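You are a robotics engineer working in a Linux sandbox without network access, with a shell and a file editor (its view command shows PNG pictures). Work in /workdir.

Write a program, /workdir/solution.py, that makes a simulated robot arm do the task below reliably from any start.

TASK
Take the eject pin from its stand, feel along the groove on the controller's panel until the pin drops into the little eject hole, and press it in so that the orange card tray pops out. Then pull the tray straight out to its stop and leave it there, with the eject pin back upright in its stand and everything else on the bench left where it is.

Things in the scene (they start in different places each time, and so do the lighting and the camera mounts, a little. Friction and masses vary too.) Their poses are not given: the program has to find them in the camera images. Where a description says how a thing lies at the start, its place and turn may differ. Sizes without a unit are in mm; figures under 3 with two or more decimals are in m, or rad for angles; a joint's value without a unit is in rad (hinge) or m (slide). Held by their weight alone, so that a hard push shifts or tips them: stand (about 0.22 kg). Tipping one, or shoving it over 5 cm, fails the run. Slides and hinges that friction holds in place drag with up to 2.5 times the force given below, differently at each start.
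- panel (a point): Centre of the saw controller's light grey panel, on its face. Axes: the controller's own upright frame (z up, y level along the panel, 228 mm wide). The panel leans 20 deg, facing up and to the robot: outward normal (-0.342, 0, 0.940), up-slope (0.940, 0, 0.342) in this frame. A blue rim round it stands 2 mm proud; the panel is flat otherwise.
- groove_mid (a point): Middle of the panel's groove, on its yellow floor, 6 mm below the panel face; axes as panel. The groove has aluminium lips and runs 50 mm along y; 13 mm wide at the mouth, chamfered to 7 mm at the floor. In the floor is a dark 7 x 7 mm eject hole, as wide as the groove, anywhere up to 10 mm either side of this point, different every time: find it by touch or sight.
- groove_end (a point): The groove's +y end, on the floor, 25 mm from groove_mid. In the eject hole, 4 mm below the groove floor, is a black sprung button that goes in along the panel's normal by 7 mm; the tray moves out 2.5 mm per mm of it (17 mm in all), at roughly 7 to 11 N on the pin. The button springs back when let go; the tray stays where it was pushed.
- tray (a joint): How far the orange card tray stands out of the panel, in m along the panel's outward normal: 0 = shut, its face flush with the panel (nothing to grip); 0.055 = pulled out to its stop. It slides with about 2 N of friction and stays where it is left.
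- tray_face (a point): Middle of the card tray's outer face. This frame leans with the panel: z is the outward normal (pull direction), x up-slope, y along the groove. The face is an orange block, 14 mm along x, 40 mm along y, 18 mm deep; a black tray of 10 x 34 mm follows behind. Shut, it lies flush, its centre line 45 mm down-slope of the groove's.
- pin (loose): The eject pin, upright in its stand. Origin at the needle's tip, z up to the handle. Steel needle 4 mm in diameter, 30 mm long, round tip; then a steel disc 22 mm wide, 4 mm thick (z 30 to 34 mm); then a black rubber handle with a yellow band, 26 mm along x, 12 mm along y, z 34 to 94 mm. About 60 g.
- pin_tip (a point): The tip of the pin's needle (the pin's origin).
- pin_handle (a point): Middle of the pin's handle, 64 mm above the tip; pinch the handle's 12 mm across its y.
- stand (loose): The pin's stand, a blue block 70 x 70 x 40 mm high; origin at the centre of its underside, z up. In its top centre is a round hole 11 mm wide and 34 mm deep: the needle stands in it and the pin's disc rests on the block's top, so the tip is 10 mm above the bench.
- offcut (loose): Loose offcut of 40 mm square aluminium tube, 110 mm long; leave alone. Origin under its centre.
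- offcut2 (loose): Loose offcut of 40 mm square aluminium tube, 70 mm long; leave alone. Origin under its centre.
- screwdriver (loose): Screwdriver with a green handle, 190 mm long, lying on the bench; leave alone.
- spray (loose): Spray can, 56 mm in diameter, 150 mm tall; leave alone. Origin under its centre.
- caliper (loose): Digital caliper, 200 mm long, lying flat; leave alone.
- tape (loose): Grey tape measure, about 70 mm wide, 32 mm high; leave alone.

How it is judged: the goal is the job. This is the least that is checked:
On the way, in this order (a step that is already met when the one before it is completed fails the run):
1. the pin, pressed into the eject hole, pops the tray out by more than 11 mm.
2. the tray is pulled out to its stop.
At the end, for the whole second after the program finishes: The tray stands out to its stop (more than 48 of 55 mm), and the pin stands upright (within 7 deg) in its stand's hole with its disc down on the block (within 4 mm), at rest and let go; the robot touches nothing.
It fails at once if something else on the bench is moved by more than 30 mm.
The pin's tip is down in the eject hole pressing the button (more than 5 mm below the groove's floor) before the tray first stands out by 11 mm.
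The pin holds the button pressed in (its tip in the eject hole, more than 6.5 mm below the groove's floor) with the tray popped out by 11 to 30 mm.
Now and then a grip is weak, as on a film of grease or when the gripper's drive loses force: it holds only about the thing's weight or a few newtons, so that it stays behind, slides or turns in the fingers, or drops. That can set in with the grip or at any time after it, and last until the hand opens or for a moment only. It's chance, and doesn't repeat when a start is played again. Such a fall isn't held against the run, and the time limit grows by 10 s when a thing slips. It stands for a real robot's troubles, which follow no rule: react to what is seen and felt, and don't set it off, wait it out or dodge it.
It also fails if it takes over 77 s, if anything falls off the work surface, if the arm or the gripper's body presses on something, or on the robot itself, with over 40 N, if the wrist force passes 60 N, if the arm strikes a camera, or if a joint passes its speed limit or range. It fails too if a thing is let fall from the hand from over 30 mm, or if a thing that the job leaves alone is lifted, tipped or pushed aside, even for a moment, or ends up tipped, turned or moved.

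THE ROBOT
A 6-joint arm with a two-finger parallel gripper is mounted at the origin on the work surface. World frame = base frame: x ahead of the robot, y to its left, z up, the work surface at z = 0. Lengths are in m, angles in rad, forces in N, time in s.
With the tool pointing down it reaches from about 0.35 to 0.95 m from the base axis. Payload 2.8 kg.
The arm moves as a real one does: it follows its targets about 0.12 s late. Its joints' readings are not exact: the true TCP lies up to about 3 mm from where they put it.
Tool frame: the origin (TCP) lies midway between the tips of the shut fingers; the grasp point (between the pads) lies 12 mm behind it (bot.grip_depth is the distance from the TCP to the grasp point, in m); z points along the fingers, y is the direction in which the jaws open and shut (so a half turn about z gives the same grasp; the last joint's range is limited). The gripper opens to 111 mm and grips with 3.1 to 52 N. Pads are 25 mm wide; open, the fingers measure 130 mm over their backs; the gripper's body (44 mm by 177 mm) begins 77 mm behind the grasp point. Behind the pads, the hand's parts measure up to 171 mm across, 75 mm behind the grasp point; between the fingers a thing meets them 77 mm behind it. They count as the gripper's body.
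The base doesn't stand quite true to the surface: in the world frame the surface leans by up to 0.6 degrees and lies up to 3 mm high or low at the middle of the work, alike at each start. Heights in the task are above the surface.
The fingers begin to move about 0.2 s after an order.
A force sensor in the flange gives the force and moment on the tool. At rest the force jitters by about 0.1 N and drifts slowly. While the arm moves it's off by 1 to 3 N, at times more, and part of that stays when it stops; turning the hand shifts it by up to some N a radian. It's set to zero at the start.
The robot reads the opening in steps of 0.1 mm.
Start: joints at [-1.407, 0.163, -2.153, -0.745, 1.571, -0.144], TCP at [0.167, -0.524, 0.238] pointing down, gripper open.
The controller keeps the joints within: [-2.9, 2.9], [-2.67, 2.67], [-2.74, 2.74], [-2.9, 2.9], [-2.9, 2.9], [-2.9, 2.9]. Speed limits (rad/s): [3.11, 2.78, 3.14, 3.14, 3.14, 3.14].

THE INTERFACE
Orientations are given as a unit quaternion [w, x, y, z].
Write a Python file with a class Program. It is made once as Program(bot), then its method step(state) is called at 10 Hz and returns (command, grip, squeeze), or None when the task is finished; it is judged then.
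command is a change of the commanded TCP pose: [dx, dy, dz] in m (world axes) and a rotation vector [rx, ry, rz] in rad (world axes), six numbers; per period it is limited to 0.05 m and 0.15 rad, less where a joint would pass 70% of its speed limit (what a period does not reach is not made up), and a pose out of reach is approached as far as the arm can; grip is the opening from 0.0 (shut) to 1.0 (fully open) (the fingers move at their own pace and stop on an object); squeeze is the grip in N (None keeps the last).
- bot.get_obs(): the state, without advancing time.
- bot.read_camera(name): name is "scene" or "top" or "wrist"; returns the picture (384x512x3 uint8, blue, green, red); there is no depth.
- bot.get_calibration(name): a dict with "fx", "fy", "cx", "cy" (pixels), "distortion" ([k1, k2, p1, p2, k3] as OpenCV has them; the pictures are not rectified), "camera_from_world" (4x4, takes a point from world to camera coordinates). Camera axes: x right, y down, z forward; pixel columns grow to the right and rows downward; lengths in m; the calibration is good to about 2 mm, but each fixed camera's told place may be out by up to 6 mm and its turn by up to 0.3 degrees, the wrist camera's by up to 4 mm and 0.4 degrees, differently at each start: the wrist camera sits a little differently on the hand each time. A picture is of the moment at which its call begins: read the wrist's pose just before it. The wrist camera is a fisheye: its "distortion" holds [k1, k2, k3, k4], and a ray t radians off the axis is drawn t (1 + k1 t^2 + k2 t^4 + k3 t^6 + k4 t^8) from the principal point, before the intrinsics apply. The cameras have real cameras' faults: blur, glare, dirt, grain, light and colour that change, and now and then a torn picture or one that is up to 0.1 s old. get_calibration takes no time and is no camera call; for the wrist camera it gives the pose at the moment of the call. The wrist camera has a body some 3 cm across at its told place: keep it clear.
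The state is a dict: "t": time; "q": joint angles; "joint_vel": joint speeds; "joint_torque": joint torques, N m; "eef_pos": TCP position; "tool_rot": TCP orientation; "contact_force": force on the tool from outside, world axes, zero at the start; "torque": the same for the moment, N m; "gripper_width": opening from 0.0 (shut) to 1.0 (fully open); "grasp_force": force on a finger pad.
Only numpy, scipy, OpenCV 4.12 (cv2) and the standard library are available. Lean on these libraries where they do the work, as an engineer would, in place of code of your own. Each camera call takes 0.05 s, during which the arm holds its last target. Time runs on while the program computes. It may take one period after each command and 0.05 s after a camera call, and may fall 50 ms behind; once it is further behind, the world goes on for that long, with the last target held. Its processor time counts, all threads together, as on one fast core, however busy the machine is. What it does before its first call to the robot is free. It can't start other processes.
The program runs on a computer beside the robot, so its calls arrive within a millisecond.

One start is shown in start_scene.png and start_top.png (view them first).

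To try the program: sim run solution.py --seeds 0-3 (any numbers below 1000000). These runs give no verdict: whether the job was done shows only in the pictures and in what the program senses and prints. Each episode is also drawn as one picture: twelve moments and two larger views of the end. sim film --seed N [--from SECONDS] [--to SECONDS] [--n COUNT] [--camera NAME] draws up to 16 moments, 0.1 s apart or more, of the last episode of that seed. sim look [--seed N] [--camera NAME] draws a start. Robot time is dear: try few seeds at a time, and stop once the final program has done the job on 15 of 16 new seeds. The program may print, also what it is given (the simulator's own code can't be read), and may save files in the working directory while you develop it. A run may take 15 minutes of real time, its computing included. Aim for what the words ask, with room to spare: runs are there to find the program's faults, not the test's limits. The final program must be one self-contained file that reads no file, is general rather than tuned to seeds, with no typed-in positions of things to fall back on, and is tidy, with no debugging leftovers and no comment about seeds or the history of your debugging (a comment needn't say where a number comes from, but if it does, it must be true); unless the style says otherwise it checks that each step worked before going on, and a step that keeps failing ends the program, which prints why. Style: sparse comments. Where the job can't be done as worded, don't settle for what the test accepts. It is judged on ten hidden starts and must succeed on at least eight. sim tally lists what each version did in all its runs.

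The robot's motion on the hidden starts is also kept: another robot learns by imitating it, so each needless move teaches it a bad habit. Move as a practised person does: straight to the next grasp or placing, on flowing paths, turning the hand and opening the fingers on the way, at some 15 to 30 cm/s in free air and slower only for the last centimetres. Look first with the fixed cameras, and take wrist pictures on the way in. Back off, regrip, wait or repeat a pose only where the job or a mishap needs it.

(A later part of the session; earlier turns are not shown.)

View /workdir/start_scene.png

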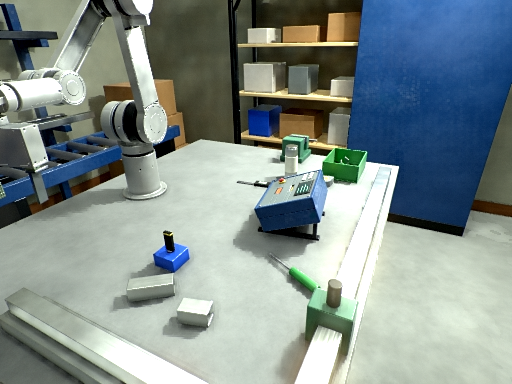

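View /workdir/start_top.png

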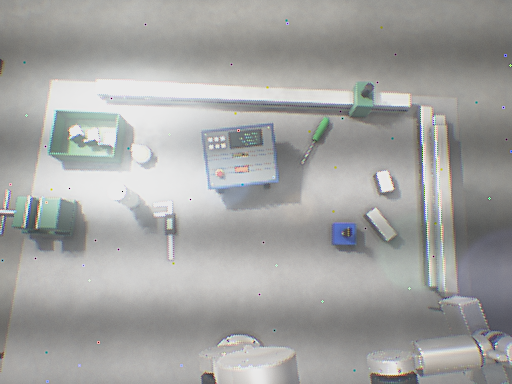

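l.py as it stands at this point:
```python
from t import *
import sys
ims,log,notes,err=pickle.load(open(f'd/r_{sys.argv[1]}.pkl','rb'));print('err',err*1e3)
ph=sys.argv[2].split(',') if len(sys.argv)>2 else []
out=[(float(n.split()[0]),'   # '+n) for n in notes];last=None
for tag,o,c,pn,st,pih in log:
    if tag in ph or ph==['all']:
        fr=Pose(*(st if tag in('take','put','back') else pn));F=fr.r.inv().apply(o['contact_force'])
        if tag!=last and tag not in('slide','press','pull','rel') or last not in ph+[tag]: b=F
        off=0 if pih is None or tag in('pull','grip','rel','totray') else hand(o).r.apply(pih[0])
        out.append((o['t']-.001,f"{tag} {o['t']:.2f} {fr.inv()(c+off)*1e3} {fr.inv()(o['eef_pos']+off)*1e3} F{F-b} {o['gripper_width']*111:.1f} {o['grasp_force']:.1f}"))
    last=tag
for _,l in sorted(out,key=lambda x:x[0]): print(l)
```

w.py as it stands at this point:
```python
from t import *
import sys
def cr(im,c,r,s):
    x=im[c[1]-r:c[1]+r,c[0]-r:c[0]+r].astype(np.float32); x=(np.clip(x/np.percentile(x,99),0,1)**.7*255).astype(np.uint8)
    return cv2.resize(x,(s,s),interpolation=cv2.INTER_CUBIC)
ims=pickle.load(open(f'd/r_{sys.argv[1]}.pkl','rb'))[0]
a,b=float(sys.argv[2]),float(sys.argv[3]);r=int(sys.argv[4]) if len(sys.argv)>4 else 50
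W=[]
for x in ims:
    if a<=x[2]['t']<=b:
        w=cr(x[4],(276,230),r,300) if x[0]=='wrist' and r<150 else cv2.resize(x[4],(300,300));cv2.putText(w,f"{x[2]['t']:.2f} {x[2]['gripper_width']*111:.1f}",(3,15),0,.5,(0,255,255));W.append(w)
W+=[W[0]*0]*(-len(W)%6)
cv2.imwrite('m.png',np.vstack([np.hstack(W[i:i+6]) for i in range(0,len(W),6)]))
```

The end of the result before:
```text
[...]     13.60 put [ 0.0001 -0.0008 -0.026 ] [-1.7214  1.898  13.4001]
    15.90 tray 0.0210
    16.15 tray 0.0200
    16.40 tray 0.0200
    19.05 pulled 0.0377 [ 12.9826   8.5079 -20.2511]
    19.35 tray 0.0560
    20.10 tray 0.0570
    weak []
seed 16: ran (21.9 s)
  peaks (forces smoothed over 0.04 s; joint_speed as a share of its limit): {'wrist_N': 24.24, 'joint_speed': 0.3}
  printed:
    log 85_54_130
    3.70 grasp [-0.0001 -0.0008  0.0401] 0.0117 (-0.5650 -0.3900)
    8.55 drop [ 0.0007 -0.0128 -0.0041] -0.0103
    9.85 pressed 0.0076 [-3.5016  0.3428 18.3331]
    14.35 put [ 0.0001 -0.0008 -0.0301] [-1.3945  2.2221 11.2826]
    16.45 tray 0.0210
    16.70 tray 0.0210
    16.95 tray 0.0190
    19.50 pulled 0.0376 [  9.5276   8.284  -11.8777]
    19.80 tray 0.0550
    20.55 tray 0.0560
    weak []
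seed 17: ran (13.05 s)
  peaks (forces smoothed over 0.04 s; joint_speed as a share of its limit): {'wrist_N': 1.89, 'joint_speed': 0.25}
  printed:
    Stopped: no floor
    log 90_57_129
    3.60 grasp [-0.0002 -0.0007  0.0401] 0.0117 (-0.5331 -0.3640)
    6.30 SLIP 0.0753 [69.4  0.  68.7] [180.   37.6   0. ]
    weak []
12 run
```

```bash
cd /workdir; for k in 90_53_117 104_36_122 109_33_127 83_32_138; do echo == $k; python3 l.py $k land,slide,press | sed -n '/grasp/,/pressed/p' | grep -v hole; done; python3 l.py 83_32_138 back,put | sed -n '/pressed/,/# .* put/p'; python3 w.py 83_32_138 3.8 13
```

View /workdir/m.png

```text
== 90_53_117
   # 3.60 grasp [-0.0007 -0.0007  0.0403] 0.0117 (-0.5535 -0.3860)
   # 5.55 panel [595.1  77.6 130.2] [ -0.1 -20.  -18.8] 0.9953
   # 5.80 panel [595.1  77.7 130.4] [ -0.1 -19.9 -18.9] 0.9851
   # 6.05 panel [595.3  77.9 130.4] [ -0.  -19.9 -19. ] 0.8684
   # 6.30 panel [595.1  77.7 131. ] [ -0.  -19.9 -19. ] 0.8605
land 6.65 [-0.6 -2.4  2. ] [-1.3 -3.6  6. ] F[0. 0. 0.] 11.7 40.0
land 6.75 [-0.6 -2.2  1.2] [-1.5 -3.1  2.1] F[ 0.2 -0.5 -0.2] 11.7 40.0
land 6.85 [-0.5 -2.   0.4] [-0.8 -2.7  1.4] F[ 0.1 -0.2 -0.8] 11.7 40.0
land 6.95 [-0.4 -1.8 -0.4] [ 0.2 -2.3  1.7] F[ 0.5  0.  -0.6] 11.7 40.0
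land 7.05 [-0.4 -1.5 -1.2] [ 0.4 -2.   1.1] F[0.1 0.1 0.3] 11.7 40.0
land 7.15 [-0.4 -1.4 -2. ] [ 0.2 -1.9 -0.1] F[ 0.5 -0.4  0.3] 11.7 40.0
land 7.25 [-0.4 -1.2 -2.8] [-0.  -1.8 -1.3] F[ 0.5 -0.3  0.4] 11.7 40.0
slide 7.35 [-0.4 -1.  -3.6] [ 0.3 -1.5 -1.8] F[-0.8 -1.4  6.9] 11.7 40.0
slide 7.45 [-0.3 -0.4 -3. ] [ 0.8 -1.2 -2.1] F[-1.2 -2.3 11.9] 11.7 40.0
slide 7.55 [-0.3  0.5 -2.8] [ 1.  -0.8 -1.9] F[ 0.1 -3.   7.4] 11.7 40.0
slide 7.65 [-0.3  1.5 -2.8] [ 1.2  0.1 -1.7] F[ 1.1 -1.9  3. ] 11.7 40.0
slide 7.75 [-0.2  2.4 -2.9] [ 1.4  1.3 -1.3] F[ 0.5 -1.5  0.2] 11.7 40.0
slide 7.85 [-0.3  3.3 -3.1] [ 1.1  2.3 -1.4] F[ 1.  -1.  -0.5] 11.7 40.0
   # 7.85 drop [ 0.0011  0.0023 -0.0014] 0.0077
press 7.95 [-0.3  4.5 -3.9] [ 1.2  3.1 -1.5] F[ 0.4 -1.1  1.1] 11.7 40.0
press 8.05 [-0.3  4.5 -5.1] [ 1.4  4.  -2. ] F[-0.9 -3.4 12.8] 11.7 40.0
   # 8.15 pressed 0.0008 [-4.4541 -5.6063 38.5198]
== 104_36_122
   # 4.00 grasp [-0.0006 -0.0007  0.0402] 0.0117 (-0.5402 -0.3700)
   # 5.95 panel [614.5 165.4 133.2] [  0.  -20.   -9.3] 1.0000
   # 6.20 panel [614.5 165.7 132.8] [  0.1 -20.   -9.3] 1.0000
   # 6.45 panel [614.5 165.3 132.3] [  0.8 -19.9  -9.3] 0.9894
   # 6.70 panel [614.5 165.7 132.2] [  0.2 -20.   -9.4] 1.0000
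land 7.05 [ -0.5 -16.8   2.1] [ -0.6 -17.5   6.1] F[0. 0. 0.] 11.7 40.0
land 7.15 [ -0.5 -16.6   1.3] [ -1.1 -17.2   2.3] F[-1.  -1.4  0.1] 11.7 40.0
land 7.25 [ -0.5 -16.4   0.5] [ -0.6 -17.    1.6] F[-0.8 -1.1  1.3] 11.7 40.0
land 7.35 [ -0.4 -16.2  -0.3] [  0.3 -16.7   1.8] F[-1.1 -1.   1.5] 11.7 40.0
land 7.45 [ -0.4 -16.   -1.1] [  0.5 -16.6   1.1] F[-0.7 -1.5  1.3] 11.7 40.0
land 7.55 [ -0.4 -15.8  -1.9] [  0.3 -16.7  -0.1] F[-0.3 -1.2  0.5] 11.7 40.0
land 7.65 [ -0.4 -15.6  -2.7] [  0.2 -16.7  -1.3] F[-0.7 -1.2  1.1] 11.7 40.0
land 7.75 [ -0.4 -15.4  -3.5] [  0.1 -16.6  -2.2] F[-1.  -1.1  0.9] 11.7 40.0
land 7.85 [ -0.4 -15.2  -4.3] [  0.2 -16.5  -3. ] F[-0.6 -1.   0.9] 11.7 40.0
land 7.95 [ -0.4 -15.   -5.1] [  0.2 -16.2  -3.8] F[-0.5 -1.1  0.8] 11.7 40.0
land 8.05 [ -0.4 -14.8  -5.9] [ -0.  -15.5  -4.5] F[-0.5 -1.1  1.3] 11.7 40.0
slide 8.15 [ -0.4 -14.6  -6.7] [  0.1 -15.   -5.1] F[-1.7 -2.   6. ] 11.7 40.0
slide 8.25 [ -0.3 -14.   -6.1] [  0.6 -14.8  -5.4] F[-2.4 -2.  10.4] 11.7 40.0
slide 8.35 [ -0.3 -13.1  -6.1] [  0.7 -14.4  -5.2] F[-1.6 -2.7  6.6] 11.7 40.0
slide 8.45 [ -0.3 -12.2  -6.1] [  0.9 -13.5  -5. ] F[-0.7 -1.5  2.7] 11.7 40.0
slide 8.55 [ -0.2 -11.3  -6.2] [  1.1 -12.4  -4.7] F[-1.2 -0.5  0.5] 11.7 40.0
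slide 8.65 [ -0.2 -10.3  -6.4] [  1.2 -11.3  -4.4] F[-1.7 -0.8  1. ] 11.7 40.0
   # 8.65 drop [ 0.0012 -0.0113 -0.0044] -0.0068
press 8.75 [-0.2 -9.2 -7.2] [  1.1 -10.5  -4.7] F[-1.  -0.5  0.8] 11.7 40.0
press 8.85 [-0.3 -9.2 -8.4] [ 1.1 -9.4 -5.5] F[-1.4 -0.   5. ] 11.7 40.0
press 8.95 [-0.3 -9.2 -9.6] [ 0.6 -8.9 -7.1] F[-0.1  4.3  7.1] 11.7 40.1
press 9.05 [ -0.5  -9.  -10.8] [-0.4 -8.8 -9.1] F[0.  7.3 7.1] 11.7 40.1
press 9.15 [ -0.5  -8.7 -12. ] [ -0.3  -8.5 -10.2] F[-0.6  4.1 17.5] 11.7 40.0
press 9.25 [ -0.5  -8.6 -13.2] [ -0.2  -8.4 -11.2] F[-1.1  1.9 17.7] 11.7 40.0
press 9.35 [ -0.5  -8.5 -13.8] [ -0.2  -8.3 -12.4] F[-1.2  1.7 17.9] 11.7 40.0
press 9.45 [ -0.5  -8.5 -14.4] [ -0.3  -8.2 -13.2] F[-1.2  0.7 17.2] 11.7 40.0
press 9.55 [ -0.5  -8.5 -15. ] [ -0.2  -8.1 -13.8] F[-1.   0.  17.5] 11.7 40.0
press 9.65 [ -0.5  -8.5 -15.6] [ -0.2  -8.1 -14.3] F[-1.   0.5 17.2] 11.7 40.0
press 9.75 [ -0.5  -8.5 -16.2] [ -0.2  -8.  -14.8] F[-0.5  1.1 16.8] 11.7 40.0
press 9.85 [ -0.5  -8.5 -16.8] [ -0.2  -8.  -15.4] F[-0.9 -0.8 17.6] 11.7 40.0
press 9.95 [ -0.5  -8.5 -17.4] [ -0.2  -7.9 -16. ] F[-0.8  0.4 17.1] 11.7 40.0
press 10.05 [ -0.5  -8.5 -18. ] [ -0.1  -7.8 -16.6] F[-0.7  0.6 16.6] 11.7 40.0
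   # 10.15 pressed 0.0098 [-2.673  -0.3044 22.0211]
== 109_33_127
   # 4.20 grasp [-0.0002 -0.0008  0.04  ] 0.0117 (-0.5560 -0.3860)
   # 5.95 panel [636.   75.2 132.5] [ -0.1 -20.   -9.8] 0.9905
   # 6.20 panel [636.2  75.4 131.8] [ -0. -20. -10.] 1.0000
   # 6.45 panel [636.2  75.4 131.5] [  0.1 -20.  -10.2] 0.9944
land 6.90 [-0.6 -1.1  2. ] [-2.1 -2.3  5.2] F[0. 0. 0.] 11.8 22.0
land 7.00 [-0.6 -1.   1.2] [-1.8 -1.8  1.9] F[ 1.2 -0.2  0. ] 11.8 22.0
land 7.10 [-0.5 -0.7  0.4] [-0.6 -1.4  1.8] F[ 1.4  0.2 -0.6] 11.8 22.0
land 7.20 [-0.3 -0.5 -0.4] [ 0.4 -1.1  2.1] F[ 1.3 -0.2 -0.2] 11.8 22.0
land 7.30 [-0.3 -0.3 -1.2] [ 0.5 -0.9  1.3] F[1.3 0.2 0.2] 11.8 22.0
land 7.40 [-0.4 -0.1 -2. ] [ 0.1 -0.7 -0.1] F[1.1 0.1 0.3] 11.8 22.0
land 7.50 [-0.4  0.1 -2.8] [-0.1 -0.6 -1.2] F[1.4 0.4 0.4] 11.8 22.0
land 7.60 [-0.4  0.3 -3.6] [-0.1 -0.4 -2.1] F[ 1.2 -0.1  0.5] 11.8 22.0
land 7.70 [-0.4  0.4 -4.4] [-0.1 -0.2 -2.9] F[1.3 0.1 0.1] 11.8 22.0
slide 7.80 [-0.4  0.6 -5.2] [ 0.2 -0.  -3.5] F[ 1.2 -0.1  3.1] 11.8 22.0
slide 7.90 [-0.4  1.2 -4.6] [ 0.3  0.2 -4.2] F[ 0.9 -0.4  2.9] 11.8 22.0
slide 8.00 [-0.4  2.2 -4.6] [ 0.2  0.8 -4.2] F[ 0.6 -0.6  2.1] 11.8 22.0
slide 8.10 [-0.4  3.1 -4.7] [ 0.2  1.8 -4. ] F[ 0.3 -0.6  1.2] 11.8 22.0
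slide 8.20 [-0.3  4.  -4.9] [ 0.5  2.7 -3.7] F[ 0.5 -0.4  0.4] 11.8 22.0
slide 8.30 [-0.3  4.9 -5.1] [ 0.9  3.7 -3.3] F[ 0.8  0.9 -0.1] 11.8 22.0
   # 8.30 drop [ 0.0009  0.0037 -0.0033] 0.0090
press 8.40 [-0.2  6.1 -5.9] [ 1.3  4.6 -3.2] F[ 1.1  0.2 -0.1] 11.8 22.0
press 8.50 [-0.3  6.1 -7.1] [ 1.   5.6 -4.3] F[1.1 0.3 1.8] 11.8 22.0
press 8.60 [-0.4  6.1 -8.3] [ 0.4  6.  -6. ] F[1.1 2.6 2.8] 11.8 22.0
press 8.70 [-0.5  6.1 -9.5] [-0.5  6.1 -7.9] F[1.2 2.6 2.8] 11.8 22.0
press 8.80 [ -0.6   6.1 -10.7] [-1.3  6.1 -9.8] F[0.7 3.2 2.9] 11.8 22.0
press 8.90 [ -0.6   6.2 -11.9] [ -1.3   6.1 -10.9] F[0.2 2.9 3.5] 11.8 22.0
press 9.00 [ -0.5   6.2 -13.1] [ -0.8   6.3 -11.7] F[0.9 4.5 3.2] 11.8 22.0
press 9.10 [ -0.5   6.3 -14.3] [ -0.6   6.4 -12.6] F[0.7 4.1 2.9] 11.8 22.0
press 9.20 [ -0.5   6.5 -15.5] [ -0.5   6.5 -13.8] F[0.3 4.4 1. ] 11.8 22.0
press 9.30 [ -0.5   6.6 -16.7] [ -0.6   6.6 -15.1] F[0.4 4.1 1.1] 11.8 22.0
press 9.40 [ -0.4   6.7 -17.9] [ -0.3   6.7 -16. ] F[0.2 3.9 2.5] 11.8 22.0
press 9.50 [ -0.4   6.8 -19.1] [  0.1   6.9 -17. ] F[0.3 3.2 6.5] 11.8 22.9
press 9.60 [ -0.3   6.8 -20.3] [  1.    7.  -17.4] F[ 0.7  1.9 12.5] 11.8 23.1
press 9.70 [ -0.2   6.8 -21.5] [  1.6   7.1 -18.2] F[ 1.2  1.4 13.5] 11.8 22.2
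press 9.80 [ -0.2   6.8 -22.7] [  1.6   7.1 -19.3] F[ 1.2  0.9 14.3] 12.0 22.1
press 9.90 [ -0.2   6.8 -23.9] [  1.7   7.2 -20.4] F[ 1.3  1.5 14.4] 12.0 22.1
press 10.00 [ -0.2   6.8 -25.1] [  1.7   7.2 -21.6] F[ 1.   0.6 14.9] 12.0 22.1
press 10.10 [ -0.2   6.8 -25.7] [  1.7   7.2 -22.7] F[ 0.9  0.9 15. ] 12.0 22.0
press 10.20 [ -0.2   6.8 -26.3] [  1.7   7.3 -23.5] F[ 0.7  0.6 14.4] 12.0 22.0
press 10.30 [ -0.2   6.8 -26.9] [  1.7   7.3 -24. ] F[ 0.5  0.5 14.7] 12.0 22.1
press 10.40 [ -0.2   6.8 -27.5] [  1.7   7.3 -24.6] F[ 0.2  0.8 16.4] 12.0 22.4
   # 10.50 pressed 0.0078 [-1.2166 -0.743  19.5231]
== 83_32_138
   # 3.90 grasp [-0.0002 -0.0011  0.0405] 0.0117 (-0.5144 -0.3640)
   # 6.05 panel [695.2 131.8 134. ] [ -0.3 -18.4  -9.4] 0.9792
   # 6.30 panel [695.3 131.7 133.1] [  0.  -19.3  -9.5] 1.0000
   # 6.55 panel [695.3 131.5 132.7] [  0.5 -18.9  -9.5] 1.0000
land 7.00 [ -0.6 -18.    2. ] [ -1.9 -18.3   4.6] F[0. 0. 0.] 11.7 40.0
land 7.10 [ -0.6 -17.8   1.2] [ -1.5 -18.    1.8] F[ 0.4  0.3 -0.6] 11.7 40.0
land 7.20 [ -0.5 -17.6   0.4] [ -0.5 -17.8   1.8] F[ 0.3 -0.6 -0.4] 11.7 40.0
land 7.30 [ -0.4 -17.4  -0.4] [  0.4 -17.6   2.1] F[-0.3 -0.5 -0.2] 11.7 40.0
slide 7.40 [ -0.4 -17.2  -1.2] [  0.5 -17.6   1.3] F[-0.7 -0.3  2.3] 11.7 40.0
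slide 7.50 [ -0.3 -16.6  -0.6] [  1.  -17.5   0.8] F[-3.9 -0.7 11.9] 11.7 40.0
slide 7.60 [ -0.4 -15.7  -0.4] [  1.3 -17.4   0.8] F[-3.  -0.3  9.7] 11.7 40.0
slide 7.70 [ -0.4 -14.8  -0.3] [  1.5 -17.3   1. ] F[-1.9 -0.5  6.4] 11.7 40.0
slide 7.80 [ -0.4 -13.9  -0.3] [  1.6 -16.5   1.2] F[-1.3 -0.9  3. ] 11.7 40.0
slide 7.90 [ -0.4 -13.   -0.3] [  1.5 -15.1   1.5] F[-0.5 -0.3  0.2] 11.7 40.0
slide 8.00 [ -0.3 -12.   -0.5] [  1.6 -13.6   1.9] F[-1.4  0.2  0.2] 11.7 40.0
slide 8.10 [ -0.4 -11.2  -0.7] [  1.2 -12.6   1.2] F[-0.6 -1.   3.7] 11.7 40.0
slide 8.20 [ -0.4 -10.3  -0.7] [  1.  -11.6   0.8] F[1.  0.7 3.6] 11.7 40.0
slide 8.30 [-0.5 -9.4 -0.7] [  0.3 -10.5   0.3] F[0.1 1.2 1.6] 11.7 40.0
slide 8.40 [-0.6 -8.5 -0.8] [-0.4 -9.6 -0.3] F[-0.1 -0.1 -0.2] 11.7 40.0
   # 8.40 drop [-0.0004 -0.0096 -0.0003] -0.0080
press 8.50 [-0.6 -7.3 -1.6] [-0.5 -9.  -0.5] F[ 0.1 -0.3 -0.2] 11.7 40.0
press 8.60 [-0.6 -7.3 -2.8] [-0.3 -8.  -1.1] F[-0.1  0.4 -0.1] 11.7 40.0
press 8.70 [-0.7 -7.3 -4. ] [-0.8 -7.8 -2.6] F[-0.7  0.   1.2] 11.7 40.0
press 8.80 [-0.7 -7.3 -5.2] [-0.7 -7.7 -3.7] F[-0.9 -0.6 11.3] 11.7 40.0
press 8.90 [-0.7 -7.3 -6.4] [-0.8 -7.6 -4.9] F[-0.2 -0.1 11.9] 11.7 40.0
press 9.00 [-0.7 -7.3 -7.6] [-0.7 -7.6 -5.9] F[-0.4 -1.  12.2] 11.7 40.0
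press 9.10 [-0.7 -7.4 -8.8] [-0.7 -7.5 -7.1] F[-0.5 -1.1 12.6] 11.7 40.0
press 9.20 [ -0.7  -7.4 -10. ] [-0.7 -7.5 -8.3] F[-0.4 -1.7 12.9] 11.7 40.0
press 9.30 [ -0.7  -7.4 -10.6] [-0.7 -7.4 -9.4] F[-0.3 -2.2 12.8] 11.7 40.0
press 9.40 [ -0.7  -7.4 -11.2] [ -0.7  -7.4 -10.2] F[-0.9 -2.1 12.8] 11.7 40.0
   # 9.50 pressed 0.0068 [-2.6752 -2.1097 18.1293]
   # 9.50 pressed 0.0068 [-2.6752 -2.1097 18.1293]
   # 9.50 SLIP 0.0088 [ 3.7  0.  32.6] [1.8e+02 1.0e-01 0.0e+00]
back 9.65 [360.6 177.9  84.5] [361.6 177.4  82.5] F[-2.1  0.8  2.3] 11.7 40.0
back 9.75 [357.8 179.5  93.8] [361.5 177.5  83. ] F[  5.4  -1.4 -13.8] 11.7 40.0
back 9.85 [353.  182.2 109.4] [359.7 178.1  88.2] F[  9.6  -1.9 -16.2] 11.7 40.0
back 9.95 [346.3 184.8 128. ] [354.9 180.6 102.2] F[  9.3  -1.7 -16.5] 11.7 40.0
back 10.05 [334.3 184.  146.3] [348.9 182.9 122.1] F[  9.9  -2.1 -16.3] 11.7 40.0
back 10.15 [314.8 176.8 158.3] [338.1 185.5 141.3] F[  8.2  -1.7 -16. ] 11.7 40.0
back 10.25 [291.5 164.2 160.2] [320.8 181.9 155.4] F[  8.9  -0.8 -14.2] 11.7 40.0
back 10.35 [267.6 150.5 159.4] [298.6 170.4 161.2] F[  8.6  -0.7 -16.5] 11.7 40.0
back 10.45 [243.8 136.7 154.5] [274.6 156.2 156.3] F[  8.4  -3.1 -16. ] 11.7 40.0
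   # 10.45 SLIP 0.0039 [ 3.   0.  36.4] [180.    0.7   0. ]
back 10.60 [220.  123.2 155.5] [246.  138.7 156.1] F[  9.   -1.3 -15. ] 11.7 40.0
back 10.70 [195.9 109.6 155.5] [225.8 128.2 153.5] F[  9.7  -2.1 -16.9] 11.7 40.0
back 10.80 [171.8  96.  155.1] [202.3 114.3 154.2] F[  8.1  -1.3 -16.3] 11.7 40.0
back 10.90 [147.6  82.3 154.5] [178.4  99.9 155.4] F[  8.   -1.6 -16.5] 11.7 40.0
back 11.00 [123.4  68.6 153.8] [154.2  85.8 155.3] F[  8.7  -0.9 -16.5] 11.7 40.0
back 11.10 [ 99.1  54.9 153.1] [129.9  71.7 154.6] F[  7.7  -1.8 -15.8] 11.7 40.0
back 11.20 [ 74.8  41.3 152.1] [105.8  57.8 154. ] F[  8.8  -1.7 -15. ] 11.7 40.0
back 11.30 [ 51.3  28.  148.8] [ 82.4  44.4 153.4] F[  8.2  -2.4 -15.9] 11.7 40.0
back 11.40 [ 29.2  15.4 141.2] [ 59.1  30.3 151.1] F[  8.2  -3.  -16.4] 11.7 40.0
back 11.50 [ 10.7   5.  126.5] [ 37.2  17.3 144.8] F[  8.1  -3.  -15.3] 11.7 40.0
back 11.60 [  1.4  -0.  104.4] [ 18.3   7.4 133. ] F[  6.8  -2.8 -13.9] 11.7 40.0
back 11.70 [ 0.5 -0.4 82.2] [  8.7   0.2 114.7] F[  6.6  -3.3 -14.7] 11.7 40.0
back 11.80 [ 0.2 -0.2 62.8] [ 5.4 -0.7 90.6] F[  7.8  -3.6 -15.2] 11.7 40.0
back 11.95 [-0.1  0.3 46.2] [ 3.  2. 61.] F[  6.5  -2.3 -16.2] 11.7 40.0
back 12.05 [ 0.1 -0.1 32.5] [ 4.8 -0.2 51.2] F[  6.9  -1.9 -15. ] 11.7 40.0
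back 12.15 [ 0.1 -0.1 21.7] [ 4.7 -0.1 37.2] F[  6.9  -3.4 -15.7] 11.7 40.0
back 12.30 [-0.1  0.2 13.6] [ 3.2  1.7 20.4] F[  7.   -2.1 -16.2] 11.7 40.0
back 12.40 [0.  0.  8.4] [ 4.3  0.3 16.1] F[  7.6  -1.9 -14.5] 11.7 40.0
put 12.50 [0.1 0.  6. ] [ 3.9  0.5 10.6] F[0. 0. 0.] 11.7 40.0
put 12.60 [0.  0.1 4. ] [2.1 0.8 6.5] F[ 0.1 -0.   0. ] 11.7 40.0
put 12.70 [0.1 0.  2. ] [ 1.4 -0.   5. ] F[ 0.3 -0.4 -0.3] 11.7 40.0
put 12.80 [ 0.1 -0.   0. ] [ 1.  -0.6  3.6] F[ 0.7  0.2 -0.7] 11.7 40.0
put 12.90 [ 0.1 -0.  -2. ] [ 0.6 -0.7  1.5] F[ 0.5 -0.   0. ] 11.7 40.0
put 13.00 [ 0.1 -0.  -4. ] [ 0.3 -0.6 -0.9] F[ 0.6 -0.1 -0.2] 11.7 40.0
put 13.10 [  0.1  -0.1 -10. ] [ 0.3 -0.8 -3.1] F[ 0.4 -0.2  0.6] 11.7 40.0
put 13.20 [  0.1  -0.1 -16. ] [ 0.7 -1.3 -7.4] F[ 0.3 -0.1  0.7] 11.7 40.0
put 13.30 [  0.1  -0.  -21.8] [  0.1  -0.5 -14.8] F[ 0.9 -0.3 -0.5] 11.7 40.0
put 13.40 [ -0.    0.1 -25.1] [ -0.5   0.2 -21.7] F[-0.3  0.7 -0.3] 11.7 40.0
put 13.50 [ -0.    0.1 -26.8] [ -0.8   0.6 -25.9] F[-0.5  2.1  3.1] 11.7 40.0
put 13.60 [  0.1  -0.1 -27.8] [  0.1  -0.8 -26. ] F[-1.7  2.2 14.1] 11.7 40.0
   # 13.60 put [ 0.0001 -0.0008 -0.026 ] [-1.7214  1.898  13.4001]
```

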